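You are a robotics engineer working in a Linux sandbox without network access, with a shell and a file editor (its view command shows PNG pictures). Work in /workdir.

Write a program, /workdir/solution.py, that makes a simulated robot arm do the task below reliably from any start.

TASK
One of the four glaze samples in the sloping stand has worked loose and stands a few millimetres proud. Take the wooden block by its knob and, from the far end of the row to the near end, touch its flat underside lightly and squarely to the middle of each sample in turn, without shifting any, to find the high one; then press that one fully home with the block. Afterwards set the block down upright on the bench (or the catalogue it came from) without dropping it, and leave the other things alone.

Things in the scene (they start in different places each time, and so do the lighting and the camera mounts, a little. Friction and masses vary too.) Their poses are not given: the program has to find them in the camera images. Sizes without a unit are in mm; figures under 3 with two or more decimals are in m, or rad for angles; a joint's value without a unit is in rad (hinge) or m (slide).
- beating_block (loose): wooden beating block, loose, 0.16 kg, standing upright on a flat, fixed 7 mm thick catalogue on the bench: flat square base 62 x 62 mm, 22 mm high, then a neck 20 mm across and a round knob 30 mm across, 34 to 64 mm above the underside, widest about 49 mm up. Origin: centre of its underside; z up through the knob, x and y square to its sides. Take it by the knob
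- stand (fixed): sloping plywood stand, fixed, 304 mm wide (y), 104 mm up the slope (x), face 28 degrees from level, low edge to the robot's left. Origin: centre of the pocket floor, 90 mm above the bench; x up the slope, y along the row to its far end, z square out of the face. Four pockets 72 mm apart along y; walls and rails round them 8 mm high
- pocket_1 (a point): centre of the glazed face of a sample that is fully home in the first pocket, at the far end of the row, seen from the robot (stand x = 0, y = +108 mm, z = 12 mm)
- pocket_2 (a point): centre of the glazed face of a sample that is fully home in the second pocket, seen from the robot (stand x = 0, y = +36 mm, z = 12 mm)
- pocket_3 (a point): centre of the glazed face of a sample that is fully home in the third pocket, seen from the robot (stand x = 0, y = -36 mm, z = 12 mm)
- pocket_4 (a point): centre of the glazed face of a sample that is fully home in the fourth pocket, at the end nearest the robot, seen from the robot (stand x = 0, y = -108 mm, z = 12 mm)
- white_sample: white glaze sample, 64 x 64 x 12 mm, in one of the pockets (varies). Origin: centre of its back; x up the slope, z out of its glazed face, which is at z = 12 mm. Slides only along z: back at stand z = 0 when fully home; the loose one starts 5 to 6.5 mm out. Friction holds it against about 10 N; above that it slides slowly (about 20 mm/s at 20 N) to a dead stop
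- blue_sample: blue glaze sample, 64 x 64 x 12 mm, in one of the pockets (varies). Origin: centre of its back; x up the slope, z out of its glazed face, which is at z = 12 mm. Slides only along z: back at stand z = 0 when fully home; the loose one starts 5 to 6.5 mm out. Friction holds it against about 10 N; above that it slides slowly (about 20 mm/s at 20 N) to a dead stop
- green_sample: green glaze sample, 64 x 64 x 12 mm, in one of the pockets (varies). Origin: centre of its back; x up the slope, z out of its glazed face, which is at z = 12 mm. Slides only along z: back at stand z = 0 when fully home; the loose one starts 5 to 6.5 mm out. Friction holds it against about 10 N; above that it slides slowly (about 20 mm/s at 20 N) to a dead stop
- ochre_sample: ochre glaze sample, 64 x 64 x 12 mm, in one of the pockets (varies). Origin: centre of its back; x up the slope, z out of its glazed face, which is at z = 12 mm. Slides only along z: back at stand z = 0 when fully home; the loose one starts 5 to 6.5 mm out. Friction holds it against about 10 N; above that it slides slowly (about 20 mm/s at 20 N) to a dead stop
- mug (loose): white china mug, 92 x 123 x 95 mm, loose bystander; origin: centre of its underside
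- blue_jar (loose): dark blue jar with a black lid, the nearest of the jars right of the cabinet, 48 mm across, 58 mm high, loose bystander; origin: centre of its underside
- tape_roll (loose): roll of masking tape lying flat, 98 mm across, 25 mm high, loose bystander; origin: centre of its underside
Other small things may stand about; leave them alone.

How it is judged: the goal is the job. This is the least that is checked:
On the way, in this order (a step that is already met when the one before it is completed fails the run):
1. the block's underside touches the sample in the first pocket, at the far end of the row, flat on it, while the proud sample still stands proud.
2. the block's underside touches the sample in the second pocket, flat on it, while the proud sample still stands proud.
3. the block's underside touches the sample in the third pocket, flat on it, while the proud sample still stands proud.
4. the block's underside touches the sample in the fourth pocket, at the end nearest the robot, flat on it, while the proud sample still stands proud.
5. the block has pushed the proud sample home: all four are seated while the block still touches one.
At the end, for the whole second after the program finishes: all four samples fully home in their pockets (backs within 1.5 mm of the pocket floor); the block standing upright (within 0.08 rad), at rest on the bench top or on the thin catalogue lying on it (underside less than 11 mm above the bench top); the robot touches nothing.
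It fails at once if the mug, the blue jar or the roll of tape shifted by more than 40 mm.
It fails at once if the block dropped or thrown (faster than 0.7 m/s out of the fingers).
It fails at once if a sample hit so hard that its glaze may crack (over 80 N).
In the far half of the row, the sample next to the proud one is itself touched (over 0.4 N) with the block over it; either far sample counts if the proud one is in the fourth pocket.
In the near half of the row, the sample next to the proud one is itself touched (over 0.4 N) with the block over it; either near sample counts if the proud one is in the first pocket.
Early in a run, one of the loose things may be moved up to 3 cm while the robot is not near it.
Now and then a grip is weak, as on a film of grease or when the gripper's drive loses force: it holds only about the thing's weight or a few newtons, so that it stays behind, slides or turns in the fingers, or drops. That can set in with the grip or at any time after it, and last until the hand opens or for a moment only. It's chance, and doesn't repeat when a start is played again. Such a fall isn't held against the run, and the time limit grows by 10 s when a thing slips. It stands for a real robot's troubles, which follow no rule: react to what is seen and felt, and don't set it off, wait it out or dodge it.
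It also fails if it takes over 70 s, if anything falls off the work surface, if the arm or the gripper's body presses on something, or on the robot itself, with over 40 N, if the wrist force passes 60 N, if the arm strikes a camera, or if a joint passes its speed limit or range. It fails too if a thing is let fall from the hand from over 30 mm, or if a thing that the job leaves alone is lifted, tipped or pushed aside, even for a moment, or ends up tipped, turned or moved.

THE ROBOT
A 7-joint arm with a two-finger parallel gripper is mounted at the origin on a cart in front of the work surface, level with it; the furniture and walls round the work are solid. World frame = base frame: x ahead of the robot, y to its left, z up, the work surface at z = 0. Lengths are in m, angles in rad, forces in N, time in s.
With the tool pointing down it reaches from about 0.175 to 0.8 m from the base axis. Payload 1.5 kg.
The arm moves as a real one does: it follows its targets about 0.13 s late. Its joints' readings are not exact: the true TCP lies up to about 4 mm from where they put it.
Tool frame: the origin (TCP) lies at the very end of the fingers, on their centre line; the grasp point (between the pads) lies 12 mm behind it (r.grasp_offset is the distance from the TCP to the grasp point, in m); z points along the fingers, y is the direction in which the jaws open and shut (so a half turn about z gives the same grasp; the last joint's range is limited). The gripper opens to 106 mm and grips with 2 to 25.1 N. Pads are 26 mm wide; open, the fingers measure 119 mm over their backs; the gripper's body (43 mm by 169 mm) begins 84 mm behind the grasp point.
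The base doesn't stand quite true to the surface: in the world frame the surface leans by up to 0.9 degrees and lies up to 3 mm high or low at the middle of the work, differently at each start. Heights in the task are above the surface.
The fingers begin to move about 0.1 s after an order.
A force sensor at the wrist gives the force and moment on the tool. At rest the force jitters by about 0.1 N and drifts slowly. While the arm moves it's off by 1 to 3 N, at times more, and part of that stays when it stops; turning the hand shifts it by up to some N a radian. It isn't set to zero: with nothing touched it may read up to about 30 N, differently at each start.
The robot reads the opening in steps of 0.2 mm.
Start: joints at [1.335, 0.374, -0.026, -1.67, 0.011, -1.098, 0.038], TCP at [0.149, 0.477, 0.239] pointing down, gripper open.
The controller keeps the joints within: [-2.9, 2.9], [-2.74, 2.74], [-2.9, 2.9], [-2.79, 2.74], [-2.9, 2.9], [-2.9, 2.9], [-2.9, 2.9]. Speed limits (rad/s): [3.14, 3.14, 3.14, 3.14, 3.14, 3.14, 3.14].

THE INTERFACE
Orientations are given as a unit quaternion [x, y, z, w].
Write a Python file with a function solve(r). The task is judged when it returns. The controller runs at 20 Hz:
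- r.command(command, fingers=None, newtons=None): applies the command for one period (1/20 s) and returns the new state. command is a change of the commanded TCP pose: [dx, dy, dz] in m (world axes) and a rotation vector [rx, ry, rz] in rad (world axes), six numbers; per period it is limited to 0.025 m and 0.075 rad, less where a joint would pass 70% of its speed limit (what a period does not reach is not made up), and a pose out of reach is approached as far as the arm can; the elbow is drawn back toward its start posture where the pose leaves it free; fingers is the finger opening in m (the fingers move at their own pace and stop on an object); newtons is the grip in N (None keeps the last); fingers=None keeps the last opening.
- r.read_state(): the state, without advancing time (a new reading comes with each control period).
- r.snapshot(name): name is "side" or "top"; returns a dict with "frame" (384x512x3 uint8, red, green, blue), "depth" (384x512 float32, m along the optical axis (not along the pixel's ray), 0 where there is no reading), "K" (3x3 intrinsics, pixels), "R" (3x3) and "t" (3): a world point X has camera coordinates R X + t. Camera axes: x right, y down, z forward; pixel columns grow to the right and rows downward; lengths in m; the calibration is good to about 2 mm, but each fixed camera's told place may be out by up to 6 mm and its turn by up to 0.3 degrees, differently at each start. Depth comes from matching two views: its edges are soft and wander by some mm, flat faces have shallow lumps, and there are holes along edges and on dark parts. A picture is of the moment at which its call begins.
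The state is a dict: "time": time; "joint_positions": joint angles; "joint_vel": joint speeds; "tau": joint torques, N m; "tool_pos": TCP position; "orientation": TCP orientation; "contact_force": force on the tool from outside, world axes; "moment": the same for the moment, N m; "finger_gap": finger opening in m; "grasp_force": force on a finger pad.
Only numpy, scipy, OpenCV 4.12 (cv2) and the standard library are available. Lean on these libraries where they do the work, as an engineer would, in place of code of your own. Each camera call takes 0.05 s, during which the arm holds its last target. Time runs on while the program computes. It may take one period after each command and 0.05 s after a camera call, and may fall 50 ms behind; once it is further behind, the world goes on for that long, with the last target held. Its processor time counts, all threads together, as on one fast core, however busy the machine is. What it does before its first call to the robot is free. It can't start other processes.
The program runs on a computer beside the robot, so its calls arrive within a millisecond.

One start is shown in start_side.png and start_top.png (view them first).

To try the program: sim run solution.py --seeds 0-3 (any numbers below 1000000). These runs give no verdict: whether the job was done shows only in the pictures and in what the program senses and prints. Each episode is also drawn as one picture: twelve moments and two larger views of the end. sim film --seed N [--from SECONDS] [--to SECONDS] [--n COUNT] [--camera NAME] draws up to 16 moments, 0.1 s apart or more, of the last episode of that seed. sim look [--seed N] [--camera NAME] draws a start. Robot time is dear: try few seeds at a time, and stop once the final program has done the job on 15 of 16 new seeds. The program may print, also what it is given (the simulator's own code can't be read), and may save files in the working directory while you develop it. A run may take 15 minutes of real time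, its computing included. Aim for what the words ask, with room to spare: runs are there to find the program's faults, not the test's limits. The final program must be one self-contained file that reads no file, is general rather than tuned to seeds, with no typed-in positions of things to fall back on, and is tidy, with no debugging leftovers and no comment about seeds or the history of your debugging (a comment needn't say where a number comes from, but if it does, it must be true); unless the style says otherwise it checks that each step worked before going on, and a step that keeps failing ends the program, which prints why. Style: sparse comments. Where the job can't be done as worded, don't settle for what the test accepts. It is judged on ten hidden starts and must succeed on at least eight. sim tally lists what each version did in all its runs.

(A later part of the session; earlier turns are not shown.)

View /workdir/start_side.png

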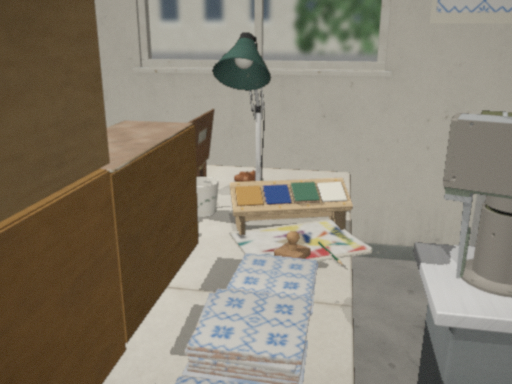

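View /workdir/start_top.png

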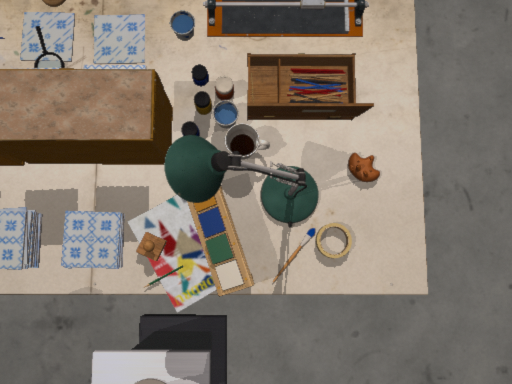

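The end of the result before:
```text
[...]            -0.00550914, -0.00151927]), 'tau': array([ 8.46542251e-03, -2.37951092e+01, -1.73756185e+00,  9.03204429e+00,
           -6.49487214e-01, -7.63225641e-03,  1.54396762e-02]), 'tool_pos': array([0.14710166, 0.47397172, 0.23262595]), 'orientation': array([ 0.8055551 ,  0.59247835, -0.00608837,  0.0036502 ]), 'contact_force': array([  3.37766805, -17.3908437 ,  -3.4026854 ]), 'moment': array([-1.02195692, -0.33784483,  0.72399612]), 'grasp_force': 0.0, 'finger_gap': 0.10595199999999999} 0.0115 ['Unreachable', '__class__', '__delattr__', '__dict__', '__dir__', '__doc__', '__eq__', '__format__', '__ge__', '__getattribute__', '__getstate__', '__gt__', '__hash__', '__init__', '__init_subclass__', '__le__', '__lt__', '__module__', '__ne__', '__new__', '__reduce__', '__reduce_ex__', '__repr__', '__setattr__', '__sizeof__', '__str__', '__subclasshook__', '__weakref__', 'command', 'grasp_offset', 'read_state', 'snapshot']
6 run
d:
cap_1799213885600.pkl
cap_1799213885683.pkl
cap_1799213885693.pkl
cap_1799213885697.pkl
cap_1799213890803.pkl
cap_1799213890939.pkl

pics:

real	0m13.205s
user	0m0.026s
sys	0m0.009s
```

```bash
cd /workdir; cat > v.py <<'E'
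import pickle,glob,cv2,numpy as np
np.set_printoptions(precision=3,suppress=True)
A=[];B=[]
for f in sorted(glob.glob('d/cap*')):
    o=pickle.load(open(f,'rb'))
    for n in('side','top'):
        s=o[n][0]; print(n,-s['R'].T@s['t'],s['K'][0],s['R'][2])
    A.append(cv2.resize(o['top'][0]['frame'][130:320,110:300,::-1],None,fx=3,fy=3,interpolation=cv2.INTER_CUBIC))
    B.append(cv2.resize(o['side'][0]['frame'][150:290,200:390,::-1],None,fx=3,fy=3,interpolation=cv2.INTER_CUBIC))
cv2.imwrite('a.png',np.vstack([np.hstack(A[:3]),np.hstack(A[3:])]))
cv2.imwrite('b.png',np.vstack([np.hstack(B[:3]),np.hstack(B[3:])]))
E
python3 v.py; sim look --seed 0; sim look --seed 0 --camera x
```

View /workdir/a.png

View /workdir/b.png

```text
side [0.307 0.965 0.498] [474.52    0.    251.354] [ 0.193 -0.929 -0.317]
top [ 0.39  -0.276  1.406] [497.453   0.    246.557] [ 0.12   0.007 -0.993]
side [0.315 0.966 0.497] [474.52    0.    251.354] [ 0.178 -0.935 -0.306]
top [ 0.41  -0.263  1.394] [497.453   0.    246.557] [ 0.122  0.007 -0.992]
side [0.339 0.976 0.508] [474.52    0.    251.354] [ 0.156 -0.935 -0.32 ]
top [ 0.427 -0.261  1.389] [497.453   0.    246.557] [ 0.086 -0.007 -0.996]
side [0.336 0.965 0.514] [474.52    0.    251.354] [ 0.182 -0.93  -0.32 ]
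top [ 0.392 -0.284  1.415] [497.453   0.    246.557] [ 0.122  0.013 -0.992]
side [0.344 0.958 0.508] [474.52    0.    251.354] [ 0.162 -0.931 -0.328]
top [ 0.387 -0.282  1.413] [497.453   0.    246.557] [ 0.13   0.009 -0.991]
side [0.326 0.978 0.509] [474.52    0.    251.354] [ 0.183 -0.935 -0.304]
top [ 0.424 -0.26   1.388] [497.453   0.    246.557] [ 0.116 -0.011 -0.993]
picture: /workdir/pics/look_1.png
refused: cameras: side, top
```

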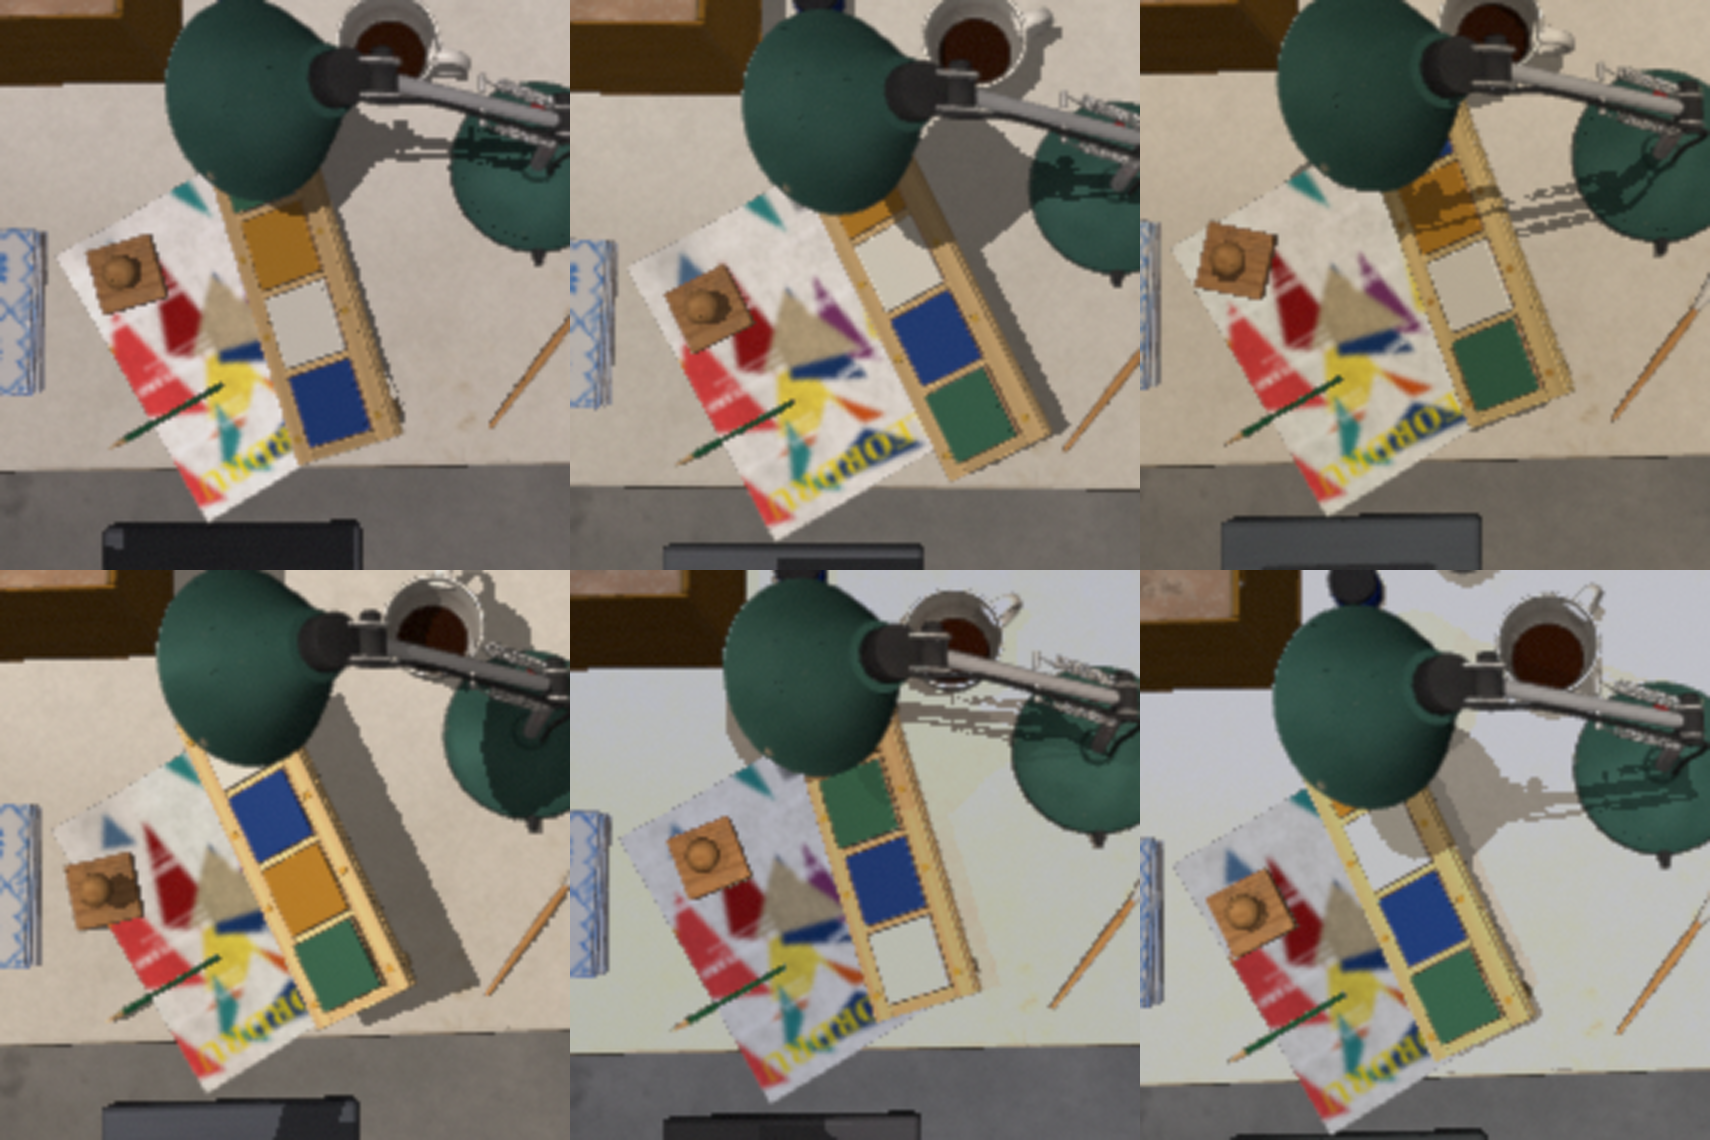

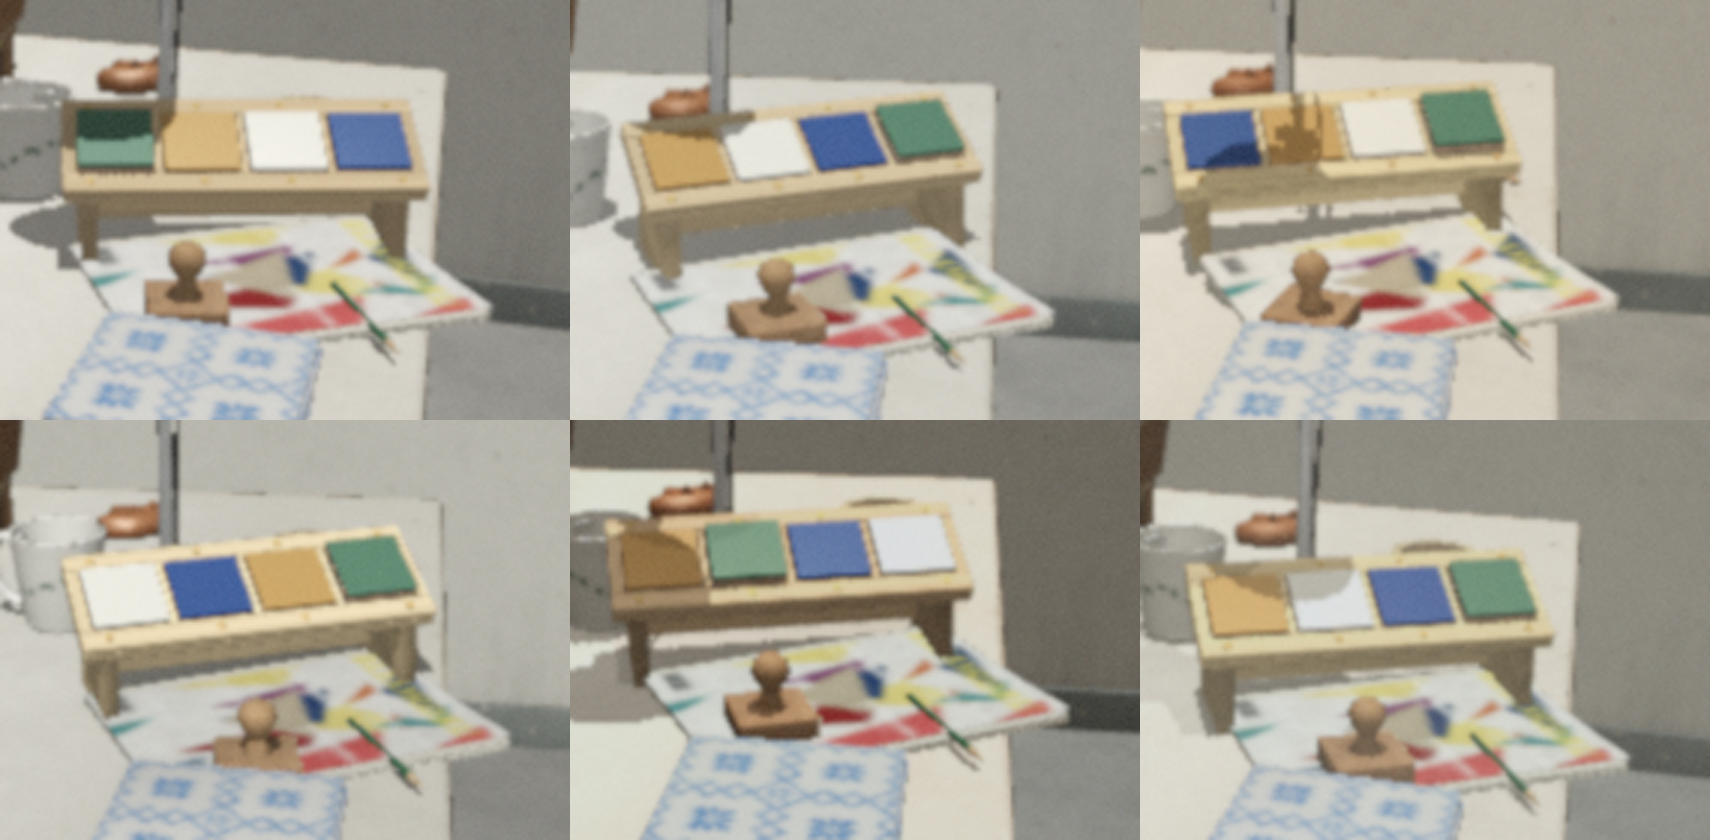

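```bash
cd /workdir; cat > v.py <<'E'
import pickle,glob,cv2,numpy as np
np.set_printoptions(precision=4,suppress=True)
def cloud(s):
    v,u=np.mgrid[:384,:512]
    P=np.stack([u,v,np.ones_like(u)],-1)@np.linalg.inv(s['K']).T*s['depth'][...,None]
    return (P-s['t'])@s['R']
A=[];B=[]
for f in sorted(glob.glob('d/cap*'))[:3]:
    o=pickle.load(open(f,'rb'))
    for n,L,sl in(('top',A,np.s_[130:320,110:300]),('side',B,np.s_[150:290,200:390])):
        s=o[n][0];P=cloud(s); print(s['K'])
        im=cv2.applyColorMap(np.clip((P[...,2]+.01)/.15*255,0,255).astype('u1'),cv2.COLORMAP_TURBO); im[s['depth']==0]=0
        L.append(cv2.resize(im[sl],None,fx=3,fy=3,interpolation=cv2.INTER_NEAREST))
        d=(o[n][1]['depth']-s['depth'])[sl]; print(n,np.median(abs(d)))
cv2.imwrite('a.png',np.vstack([np.hstack(A),np.hstack(B)]))
# ortho views
ims=[]
for ax in((1,0,2),(1,2,0),(0,2,1)):
    im=np.zeros((700,600,3),'u1')
    P=np.vstack([cloud(o[n][0])[o[n][0]['depth']>0] for n in('top','side')]);C=np.vstack([o[n][0]['frame'][o[n][0]['depth']>0] for n in('top','side')])
    m=(P[:,0]>0)&(P[:,0]<.8)&(abs(P[:,1])<.5)&(P[:,2]>-.02)&(P[:,2]<1);P=P[m];C=C[m];i=np.argsort(P[:,ax[2]]*(-1 if ax[2]==0 else 1));P=P[i];C=C[i]
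    fu=lambda a:(300-a*600 if ax[0]==1 else a*600)
    for p,c in zip(P,C): cv2.circle(im,(int(fu(p[ax[0]])),int(650-p[ax[1]]*600)),1,[int(x) for x in c[::-1]],-1)
    for g in np.arange(-.5,1.05,.1):
        cv2.line(im,(int(fu(g)),0),(int(fu(g)),700),(80,80,80));cv2.putText(im,'%.1f'%g,(int(fu(g)),690),0,.4,(0,255,255))
        cv2.line(im,(0,int(650-g*600)),(600,int(650-g*600)),(80,80,80));cv2.putText(im,'%.1f'%g,(0,int(650-g*600)),0,.4,(0,255,255))
    ims.append(im)
cv2.imwrite('b.png',np.hstack(ims))
E
python3 v.py
```

View /workdir/a.png

View /workdir/b.png

View /workdir/pics/look_1.png

```text
[[497.4533   0.     246.5566]
 [  0.     497.4533 192.49  ]
 [  0.       0.       1.    ]]
top 0.003767848
[[474.52     0.     251.3535]
 [  0.     474.52   188.6444]
 [  0.       0.       1.    ]]
side 0.0046637654
[[497.4533   0.     246.5566]
 [  0.     497.4533 192.49  ]
 [  0.       0.       1.    ]]
top 0.0034719706
[[474.52     0.     251.3535]
 [  0.     474.52   188.6444]
 [  0.       0.       1.    ]]
side 0.0050551295
[[497.4533   0.     246.5566]
 [  0.     497.4533 192.49  ]
 [  0.       0.       1.    ]]
top 0.003571391
[[474.52     0.     251.3535]
 [  0.     474.52   188.6444]
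 [  0.       0.       1.    ]]
side 0.004614055
```

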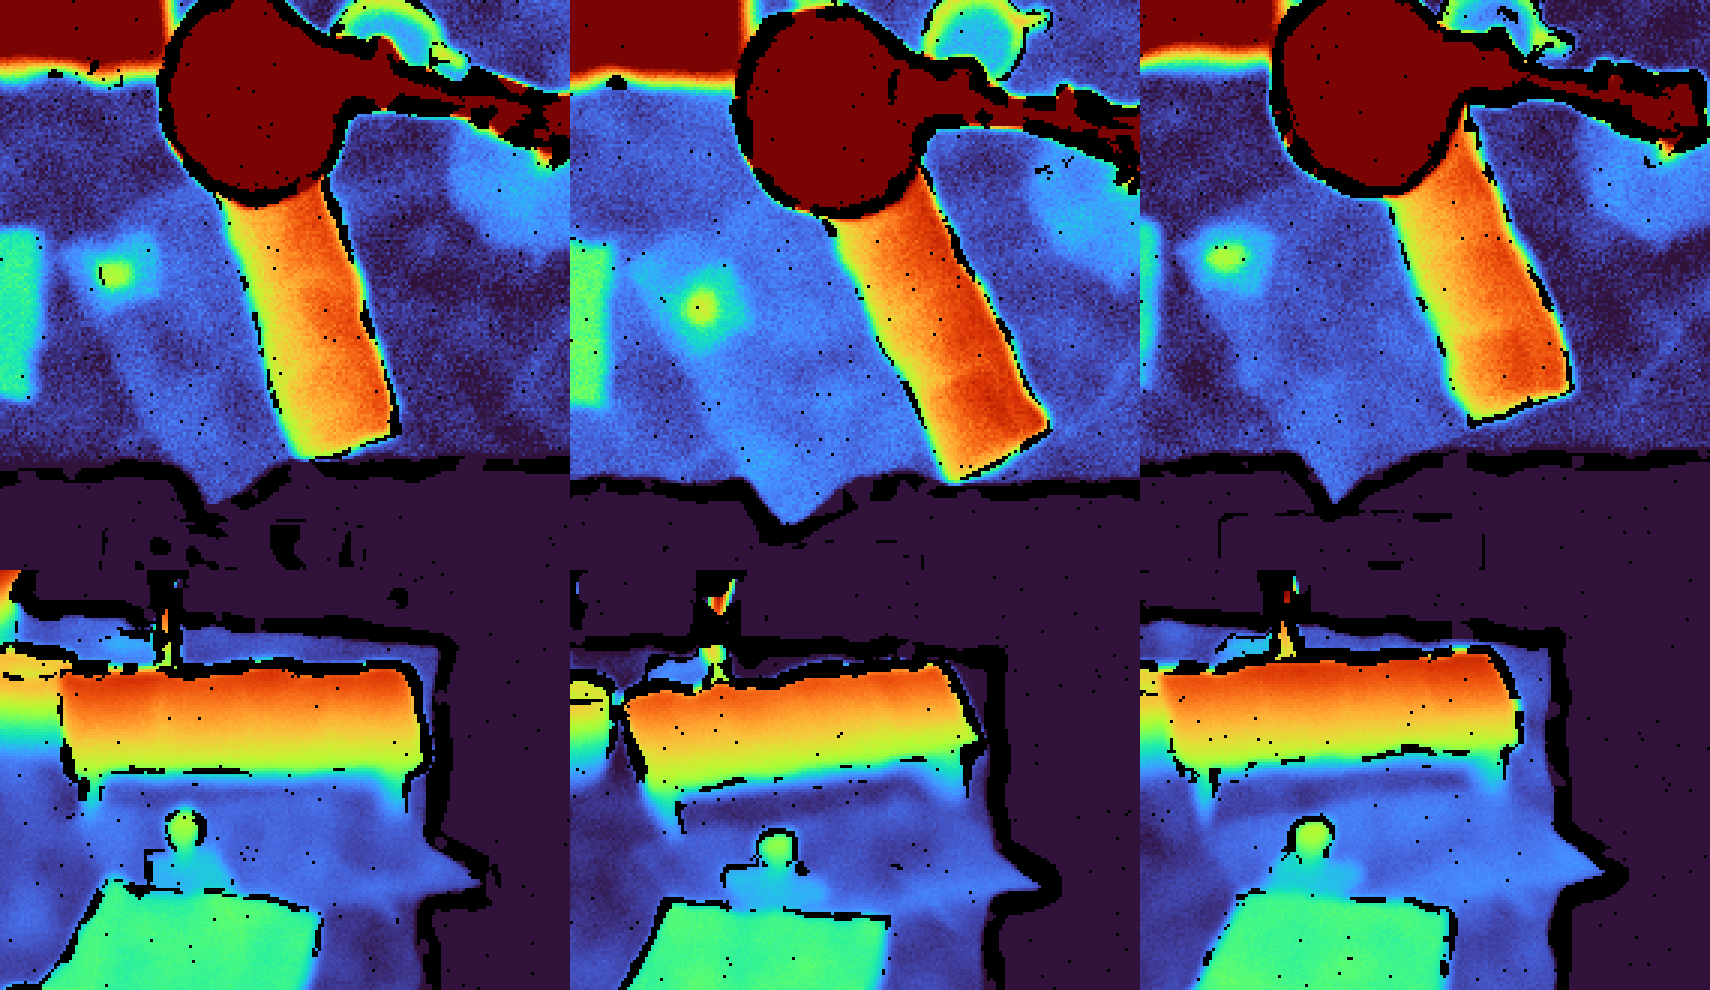

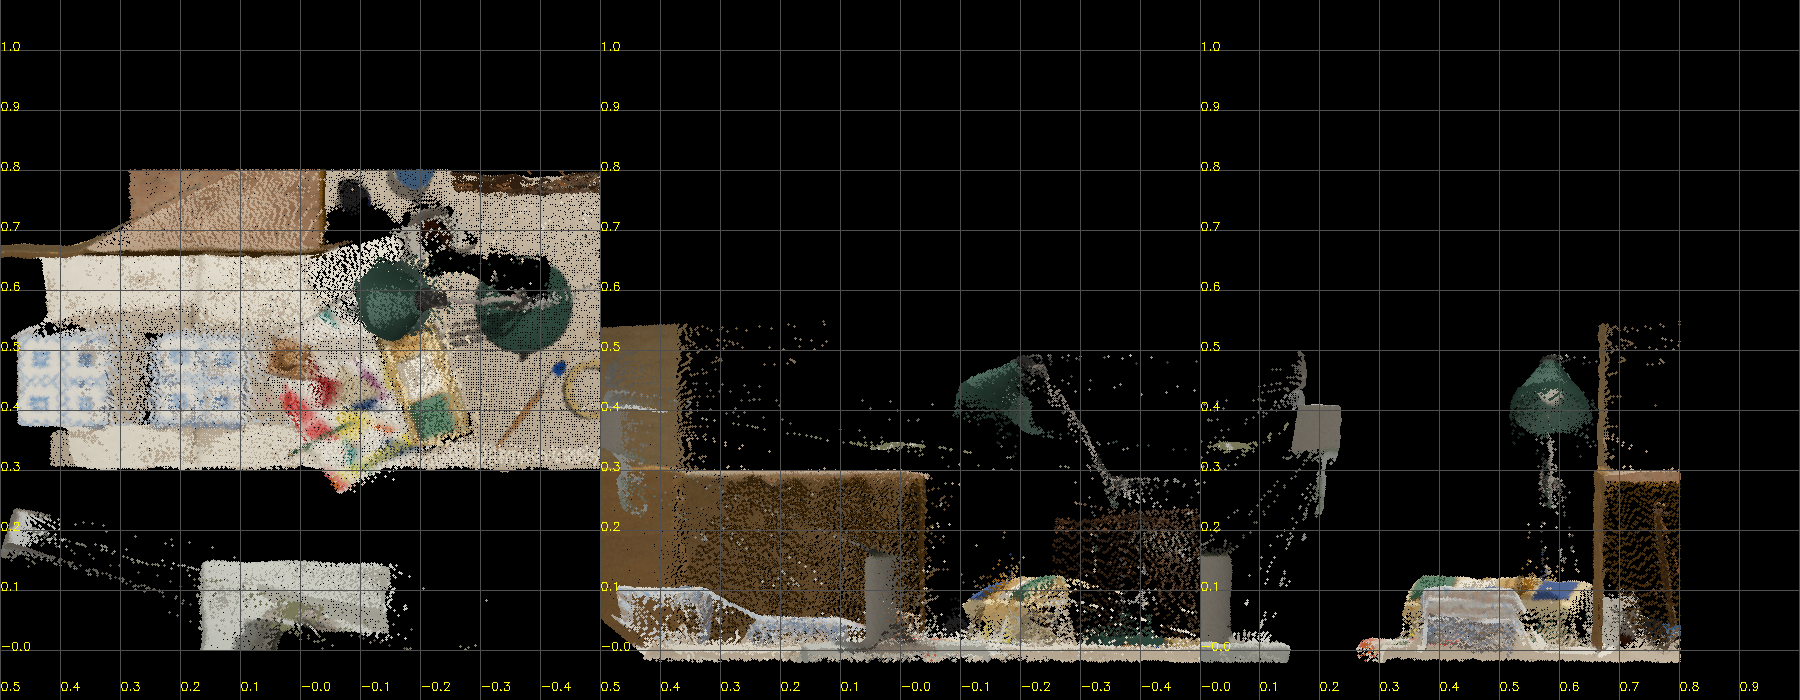

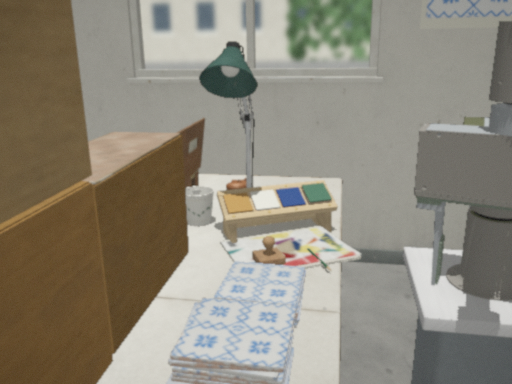

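```bash
cd /workdir; cat > per.py <<'E'
"""Feel four glaze samples with a wooden block and press the proud one home."""
import cv2
import numpy as np
from scipy import ndimage
from scipy.optimize import differential_evolution
from scipy.spatial.transform import Rotation as Rot

SLOPE = np.radians(28)
STAND_HEIGHT = 0.090
POCKETS = (0.108, 0.036, -0.036, -0.108)
FACE, RAIL, SAMPLE_HALF = 0.012, 0.008, 0.032
BASE_HALF, BASE_TOP = 0.031, 0.022
KNOB_Z, KNOB_R = 0.049, 0.015
CATALOGUE = 0.007
X, Y, Z = np.eye(3)


class Failure(Exception):
    pass


def unit(v):
    return v / (np.linalg.norm(v, axis=-1, keepdims=True) + 1e-12)


def turn(vector):
    return Rot.from_rotvec(vector).as_matrix()


def segment(a, b, n):
    """Rows of (point, tangent) along a straight edge."""
    a, b = np.array(a, float), np.array(b, float)
    return np.hstack([a + np.linspace(0.08, 0.92, n)[:, None] * (b - a), np.tile(unit(b - a), (n, 1))])


def box_edges(eye, centre, hx, hy, low, high, n, creases):
    """Outline of a box seen from eye, with its inner edges too if creases is set."""
    edges = []
    for out, along, a, b in ((X, Y, hx, hy), (-X, Y, hx, hy), (Y, X, hy, hx), (-Y, X, hy, hx)):
        mid = centre + a * out
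        ends = mid - b * along, mid + b * along
        facing = unit(eye - mid) @ out > 0.02
        levels = [high] if not facing else [low, high] if creases else [low]
        edges += [segment(ends[0] + z * Z, ends[1] + z * Z, n) for z in levels]
        if creases and unit(eye - mid) @ out > 0.4:
            edges += [segment(e + low * Z, e + high * Z, n // 3) for e in ends]
    return np.vstack(edges)


def stand_edges(eye):
    parts = [box_edges(eye, y * Y, SAMPLE_HALF, SAMPLE_HALF, RAIL, FACE, 8, False) for y in POCKETS]
    return np.vstack(parts + [box_edges(eye, 0 * Y, 0.052, 0.152, RAIL, RAIL, 12, False)])


def block_edges(eye):
    ray = unit(eye - KNOB_Z * Z)
    u = unit(np.cross(ray, Z))
    a = np.linspace(0, 2 * np.pi, 28, endpoint=False)[:, None]
    rim = np.cos(a) * u + np.sin(a) * np.cross(ray, u)
    knob = np.hstack([KNOB_Z * Z + KNOB_R * rim, np.cross(ray, rim)])[rim[:, 2] > -0.65]
    base = box_edges(eye, 0 * Z, BASE_HALF, BASE_HALF, 0, BASE_TOP, 12, True)
    for z in (KNOB_Z, 0.03):
        base = base[np.linalg.norm(np.cross(base[:, :3] - z * Z, ray), axis=1) > KNOB_R]
    return np.vstack([base, knob])


class View:
    """A few averaged pictures from one camera."""

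    def __init__(self, shots):
        self.K, self.R, self.t = (np.array(shots[0][k], float) for k in "KRt")
        self.eye = -self.R.T @ self.t
        self.rgb = np.mean([s["frame"] for s in shots], axis=0, dtype=np.float32)
        self.tone = cv2.GaussianBlur(np.log(self.rgb + 20), (0, 0), 0.6)
        depths = np.array([s["depth"] for s in shots])
        count = (depths > 0).sum(0)
        self.valid = count > len(shots) / 2
        self.depth = np.where(self.valid, depths.sum(0) / np.maximum(count, 1), 0).astype(np.float32)
        v, u = np.indices(self.depth.shape)
        rays = np.dstack([u, v, np.ones_like(u)]) @ (np.linalg.inv(self.K).T @ self.R)
        self.cloud = (self.eye + rays * self.depth[..., None]).astype(np.float32)

    def project(self, points):
        p = (points @ self.R.T + self.t) @ self.K.T
        return p[..., :2] / p[..., 2:]

    def bench_plane(self):
        """Coefficients of z = a x + b y + c."""
        p = self.cloud[::2, ::2][self.valid[::2, ::2]].astype(float)
        p = p[(abs(p[:, 2]) < 0.03) & (p[:, 0] > 0.25) & (np.hypot(p[:, 0], p[:, 1]) < 0.95)]
        A = np.c_[p[:, :2], np.ones(len(p))]
        plane = np.array([0, 0, np.median(p[:, 2])])
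        for band in (0.015, 0.008, 0.005, 0.004, 0.004, 0.003, 0.003):
            near = abs(A @ plane - p[:, 2]) < band
            plane = np.linalg.lstsq(A[near], p[near, 2], rcond=None)[0]
        return plane

    def visible(self, model, pos, rot):
        edges = model(rot.T @ (self.eye - pos))
        world = edges[:, :3] @ rot.T + pos
        seen = ndimage.map_coordinates(self.depth, self.project(world).T[::-1], order=0)
        return edges[(seen == 0) | (seen > world @ self.R[2] + self.t[2] - 0.05)]

    def contrast(self, edges, pos, rot):
        """Mean contrast (0..1) across the edges, for each of a batch of poses."""
        back = np.swapaxes(rot, -1, -2)
        world = edges[:, :3] @ back + pos[:, None]
        uv = self.project(world)
        across = unit(self.project(world + 1e-3 * edges[:, 3:] @ back) - uv)[..., ::-1] * (0.9, -0.9)
        a, b = (cv2.remap(self.tone, (uv + s * across).astype(np.float32), None, cv2.INTER_CUBIC) for s in (1, -1))
        step = np.linalg.norm(a - b, axis=-1)
        return (step / (step + 0.35)).mean(1)


def fit(views, model, pos, rot, shifts, turns, pivot=0 * Z):
    """Best edge match within the given shifts and turns; views holds (view, offset) pairs."""
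    shifts, turns = np.reshape(shifts, (-1, 3)), np.reshape(turns, (-1, 3))
    seen = [(v, d, v.visible(model, pos + d, rot)) for v, d in views]
    seen = [s for s in seen if len(s[2]) > 8]
    if not seen:
        return pos, rot, 0.0

    def poses(q):
        rots = turn(q[len(shifts):].T @ turns) @ rot
        return pos + q[:len(shifts)].T @ shifts + (rot - rots) @ pivot, rots

    def cost(q):
        p, rots = poses(q)
        return -sum(len(e) * v.contrast(e, p + d, rots) for v, d, e in seen) / sum(len(s[2]) for s in seen)

    size = len(shifts) + len(turns)
    best = differential_evolution(cost, [(-1, 1)] * size, x0=np.zeros(size), popsize=20, maxiter=45, tol=0.002,
                                  recombination=0.9, seed=0, polish=False, vectorized=True, updating="deferred")
    p, rots = poses(best.x[:, None])
    return p[0], rots[0], -best.fun


def height(points, plane):
    return points[..., 2] - points[..., :2] @ plane[:2] - plane[2]


def on_plane(plane, xy, lift, yaw):
    level = turn([plane[1], -plane[0], 0])
    return np.array([*xy, plane @ [*xy, 1] + lift]), level @ turn(yaw * Z)


def rough_stand(view, plane):
    smooth = cv2.GaussianBlur(view.cloud * view.valid[..., None], (0, 0), 1.5)
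    smooth /= cv2.GaussianBlur(view.valid.astype(np.float32), (0, 0), 1.5)[..., None] + 1e-6
    normal = unit(np.cross(*np.gradient(smooth, axis=(0, 1))))
    h = height(view.cloud, plane)
    mask = (view.valid & (abs(h - 0.1) < 0.035) & (normal[..., 1] > 0.2)
            & (abs(np.arccos(normal[..., 2].clip(-1, 1)) - SLOPE) < 0.22))
    labels, count = ndimage.label(ndimage.binary_opening(ndimage.binary_closing(mask), iterations=2) & view.valid)
    for label in 1 + np.argsort(-np.bincount(labels.ravel())[1:])[:4]:
        centre, size, angle = cv2.minAreaRect(smooth[labels == label][:, :2].copy())
        if 0.25 < max(size) < 0.38:
            yaw = np.radians((angle + (90 if size[0] < size[1] else 0) + 90) % 180 - 180)
            pos, rot = on_plane(plane, centre, STAND_HEIGHT, yaw)
            return pos, rot @ turn(-SLOPE * Y)
    raise Failure("the stand was not found")


def rough_block(view, plane):
    """Where the height map looks most like an upright block."""
    cell, corner, shape = 0.004, np.array([0.2, -0.6]), (150, 300)
    p, rgb = view.cloud[view.valid], view.rgb[view.valid]
    ij = np.round((p[:, :2] - corner) / cell).astype(int)
    keep = ((ij >= 0) & (ij < shape)).all(1) & (p[:, 2] < 0.2)
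    relief = np.zeros(shape, np.float32)
    np.maximum.at(relief, tuple(ij[keep].T), height(p[keep], plane))
    relief = cv2.morphologyEx(relief, cv2.MORPH_CLOSE, np.ones((3, 3)))
    radius = cell * np.hypot(*np.mgrid[-13:14, -13:14])
    template = np.interp(radius, [0.008, 0.022, 0.032, 0.042], [0.068, 0.031, 0.027, 0.008]).astype(np.float32)
    error = cv2.matchTemplate(relief, template, cv2.TM_SQDIFF) / template.size
    least, _, at, _ = cv2.minMaxLoc(error)
    return corner + cell * (np.array(at[::-1]) + 13), np.sqrt(least)
E
cat > t.py <<'E'
from per import *
import pickle,glob,time
np.set_printoptions(precision=1,suppress=True)
def draw(v,items,sl,k=4):
    im=cv2.resize(v.rgb[sl][...,::-1].astype('u1'),None,fx=k,fy=k,interpolation=cv2.INTER_CUBIC)
    for m,p,R in items:
        for u in v.project(v.visible(m,p,R)[:,:3]@R.T+p):
            cv2.circle(im,(int((u[0]-sl[1].start+.5)*k),int((u[1]-sl[0].start+.5)*k)),1,(255,0,255),-1)
    return im
yaw=lambda R:np.degrees(np.arctan2(R[1,1],R[0,1]))
if __name__=='__main__':
  A={'top':[],'side':[]}
  for f in sorted(glob.glob('d/cap*')):
    o=pickle.load(open(f,'rb'));t=time.time()
    V={n:View(o[n]) for n in A};PL={n:V[n].bench_plane() for n in A}
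    p0,R0=rough_stand(V['side'],PL['side']);b0,e=rough_block(V['top'],PL['top']);print('rough',p0*1e3,yaw(R0),b0*1e3,e)
    for n in A:
        pl=PL[n];p,_=on_plane(pl,p0[:2],.09,0)
        p,R,s=fit([(V[n],0)],stand_edges,p,R0,[.025*X,.025*Y],[.12*Z])
        b,B=on_plane(pl,b0,.007,0)
        b,B,sb=fit([(V[n],0)],block_edges,b,B,[.015*X,.02*Y],[.8*Z])
        b,B,sb=fit([(V[n],0)],block_edges,b,B,[.005*X,.008*Y],[.15*Z])
        print(n,np.degrees(pl[:2])*10,'%.1f'%(pl@[.45,-.1,1]*1e3),p*1e3,'%.1f %.2f'%(yaw(R),s),b*1e3,'%.1f %.2f'%(yaw(B)%90,sb))
        A[n].append(draw(V[n],[(stand_edges,p,R),(block_edges,b,B)],np.s_[165:305,120:270] if n=='top' else np.s_[170:280,210:360]))
    print(time.time()-t)
  cv2.imwrite('a.png',np.vstack([np.hstack(A[n][i:i+3]) for n in A for i in(0,3)]))
E
python3 t.py
```

View /workdir/a.png

```text
rough [ 464.4 -156.6   90.9] 16.487624746579737 [480.   0.] 0.005964260570959459
top [7.9 0.1] -4.0 [ 467.1 -166.6   86.2] 16.9 0.59 [482.1  -3.5   3.4] 16.7 0.60
side [ 8.8 -2. ] 0.5 [ 466.6 -161.6   90.9] 17.3 0.47 [482.9   2.9   7.6] 13.1 0.51
0.2832024097442627
Traceback (most recent call last):
  File "/workdir/t.py", line 16, in <module>
    p0,R0=rough_stand(V['side'],PL['side']);b0,e=rough_block(V['top'],PL['top']);print('rough',p0*1e3,yaw(R0),b0*1e3,e)
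          ~~~~~~~~~~~^^^^^^^^^^^^^^^^^^^^^^
  File "/workdir/per.py", line 161, in rough_stand
    raise Failure("the stand was not found")
per.Failure: the stand was not found
```

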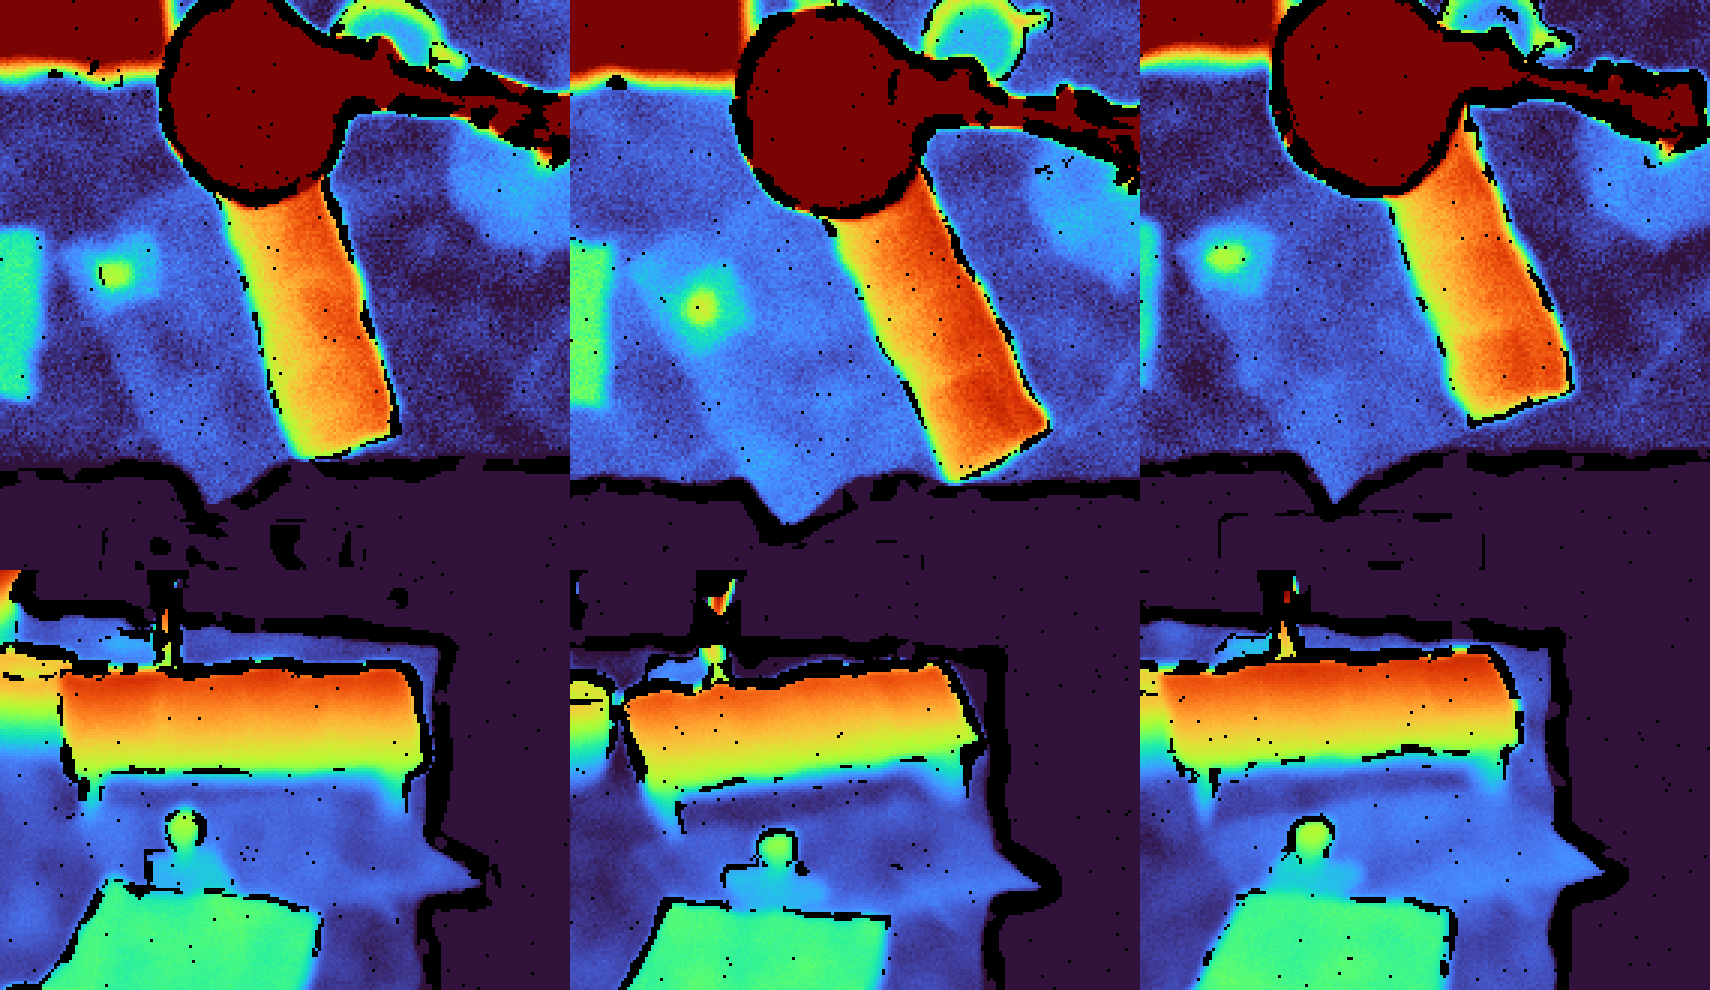

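```bash
cd /workdir; python3 - <<'E'
s=open('per.py').read()
s=s[:s.index('def rough_stand')]+'''def relief_map(view, plane):
    p = view.cloud[view.valid]
    ij = np.round((p[:, :2] - MAP_CORNER) / CELL).astype(int)
    keep = ((ij >= 0) & (ij < MAP_SHAPE)).all(1) & (p[:, 2] < 0.16)
    relief = np.zeros(MAP_SHAPE, np.float32)
    np.maximum.at(relief, tuple(ij[keep].T), height(p[keep], plane))
    return cv2.morphologyEx(relief, cv2.MORPH_CLOSE, np.ones((3, 3)))


def match_relief(relief, template):
    """RMS height error and place of the best match."""
    least, _, at, _ = cv2.minMaxLoc(cv2.matchTemplate(relief, template.astype(np.float32), cv2.TM_SQDIFF))
    return np.sqrt(abs(least) / template.size), MAP_CORNER + CELL * (at[::-1] + np.array(template.shape) // 2)


def rough_stand(relief):
    grid = CELL * np.dstack(np.mgrid[-42:43, -36:37])
    matches = []
    for yaw in np.radians(np.arange(-135, -44, 3)):
        x, y = np.moveaxis(grid @ turn(yaw * Z)[:2, :2], -1, 0)
        face = (abs(x) < 0.052 * np.cos(SLOPE)) & (abs(y) < 0.152)
        template = face * (STAND_HEIGHT + FACE + x * np.tan(SLOPE))
        matches.append((*match_relief(relief, template, ndimage.binary_dilation(face, iterations=4)), yaw))
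    error, xy, yaw = min(matches, key=lambda m: m[0])
    print(error)
    if error > 0.04:
        raise Failure("the stand was not found")
    return xy, yaw


def rough_block(relief):
    radius = CELL * np.hypot(*np.mgrid[-13:14, -13:14])
    template = np.interp(radius, [0.008, 0.022, 0.032, 0.042], [0.068, 0.031, 0.027, 0.008])
    return match_relief(relief, template, radius < 0.055)
'''
s=s.replace('''def match_relief(relief, template):''','def match_relief(relief, template, mask):').replace('''    least, _, at, _ = cv2.minMaxLoc(cv2.matchTemplate(relief, template.astype(np.float32), cv2.TM_SQDIFF))
''','''    error = cv2.matchTemplate(relief, template.astype(np.float32), cv2.TM_SQDIFF, mask=mask.astype(np.float32))
    least, _, at, _ = cv2.minMaxLoc(error)
''').replace('/ template.size','/ mask.sum()').replace("X, Y, Z =","CELL, MAP_CORNER, MAP_SHAPE = 0.004, np.array([0.15, -0.6]), (170, 300)\nX, Y, Z =")
open('per.py','w').write(s)
s=open('t.py').read()
s=s.replace("p0,R0=rough_stand(V['side'],PL['side']);b0,e=rough_block(V['top'],PL['top'])","M={n:relief_map(V[n],PL[n]) for n in A};p0,y=rough_stand(np.maximum(*M.values()));R0=on_plane(PL['top'],p0,0,y)[1]@turn(-SLOPE*Y);e,b0=rough_block(M['top'])")
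open('t.py','w').write(s)
E
python3 t.py
```

View /workdir/a.png

```text
0.03415407487607935
rough [ 462. -164.] 21.001774995193834 [482.   0.] 0.00635912190367489
top [7.9 0.1] -4.0 [ 467.1 -166.7   86.2] 17.0 0.58 [482.   -3.5   3.5] 17.0 0.60
side [ 8.8 -2. ] 0.5 [ 466.7 -161.7   90.9] 17.2 0.47 [482.8   3.7   7.7] 14.1 0.51
0.31801939010620117
0.03160013823535985
rough [ 466. -208.] 26.999429584500646 [466.  -4.] 0.0061305866440290666
top [-1.3  5.3] 3.9 [ 473.3 -203.3   92.8] 27.0 0.59 [468.8  -7.   11.7] 28.9 0.55
side [-1.9  4.5] -1.6 [ 469.1 -191.4   87.5] 27.8 0.48 [462.5  -1.5   6.1] 45.7 0.39
0.3270533084869385
0.03178008614432244
rough [ 490. -196.] 18.00193979913027 [486.  20.] 0.0052629857578857095
top [-7.1  1.4] -4.7 [ 490.  -190.4   84.5] 18.6 0.54 [483.7  17.5   2.1] 76.1 0.57
side [-7.7 -2.3] 2.1 [ 493.1 -195.3   92. ] 21.5 0.46 [486.   12.7   8.2] 82.5 0.52
0.3218226432800293
0.0325767337999918
rough [ 474. -160.] 23.99738051317857 [446.  24.] 0.005788514810875124
top [3.1 7.1] 4.3 [ 475.5 -160.3   93.7] 24.0 0.65 [446.4  21.5  12.8] 11.7 0.57
side [3.2 6.2] -4.9 [ 476.  -150.8   84.6] 25.6 0.48 [449.   23.4   3.5] 9.5 0.40
0.346754789352417
0.032420586087268694
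rough [ 486. -180.] 17.99832241867724 [482. -12.] 0.005523020400596194
top [0.8 7.1] -0.9 [ 487.8 -178.2   88.2] 16.0 0.58 [479.8 -15.8   7.3] 19.7 0.60
side [0.8 6.6] 2.8 [ 487.3 -167.9   92. ] 16.2 0.48 [479.8  -9.1  10.9] 21.5 0.52
0.34606194496154785
0.03570405512483645
rough [ 474. -148.] 24.000864001780844 [450.   8.] 0.006253794156516276
top [-6.3 -1. ] 0.3 [ 474.4 -149.3   90.1] 23.7 0.60 [451.1  -2.    7.1] 24.8 0.54
side [-6.3 -2.5] -0.2 [ 480.2 -144.5   89.8] 25.7 0.47 [456.7   0.8   6.4] 26.0 0.43
0.34739160537719727
```

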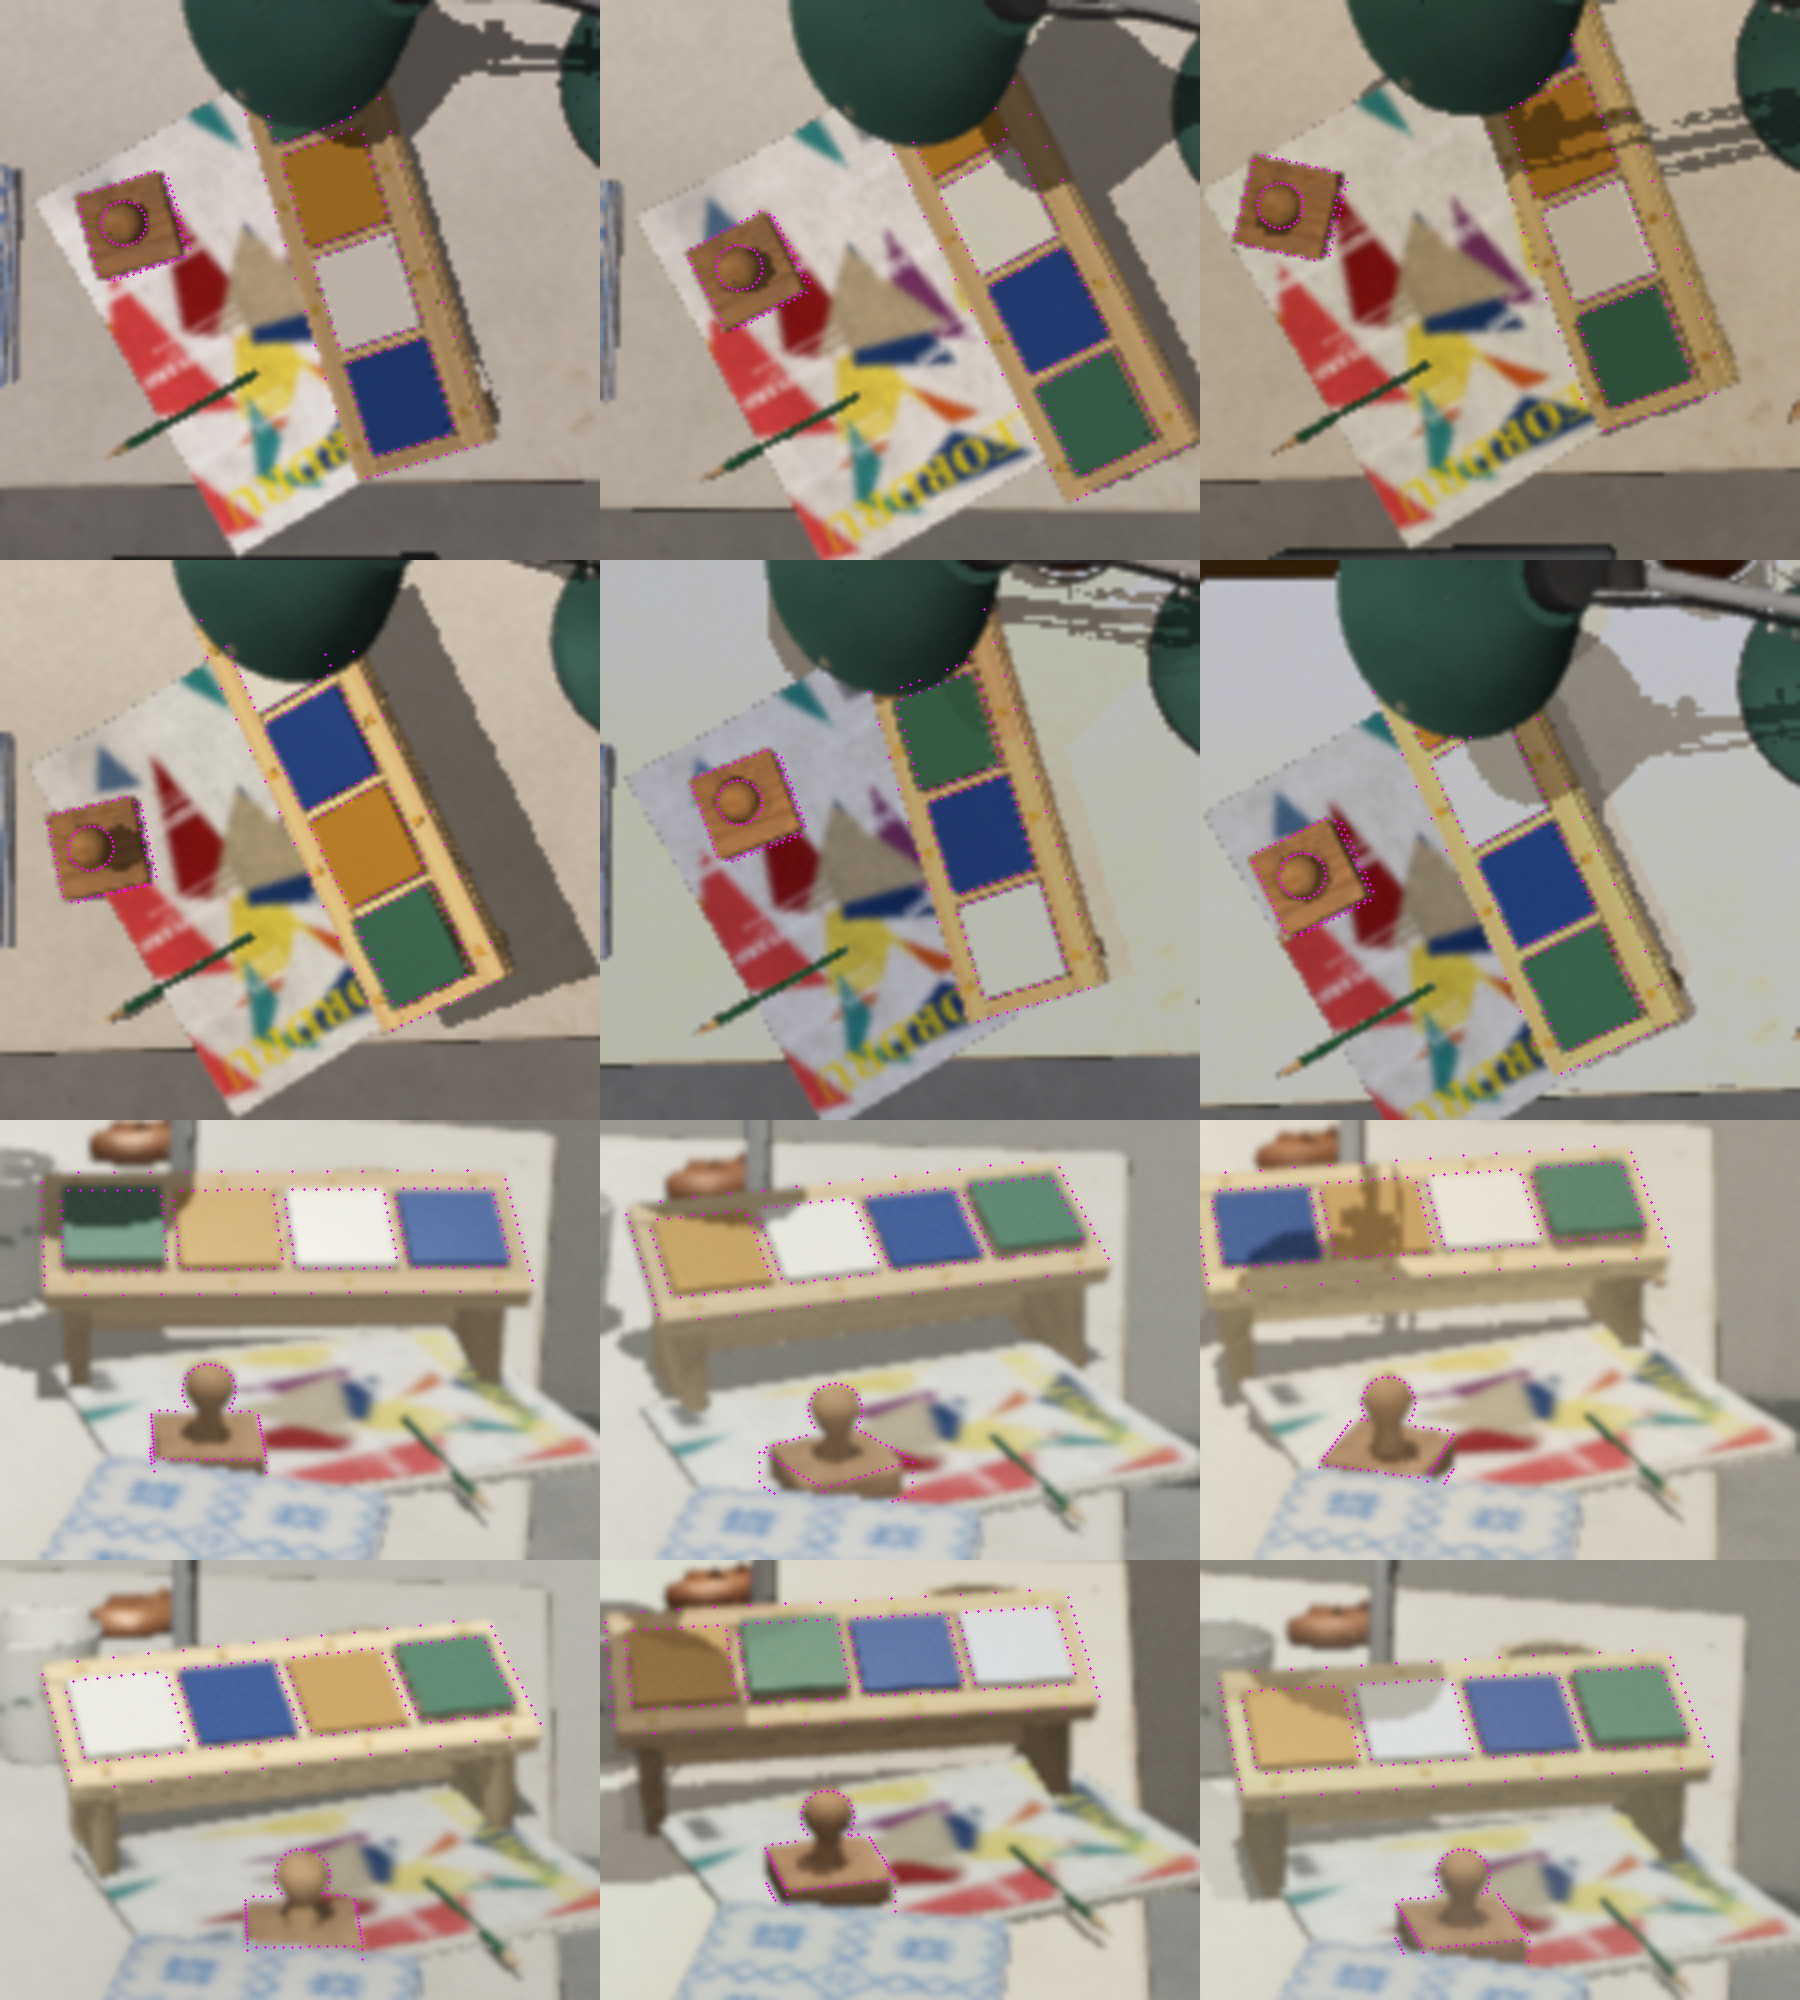

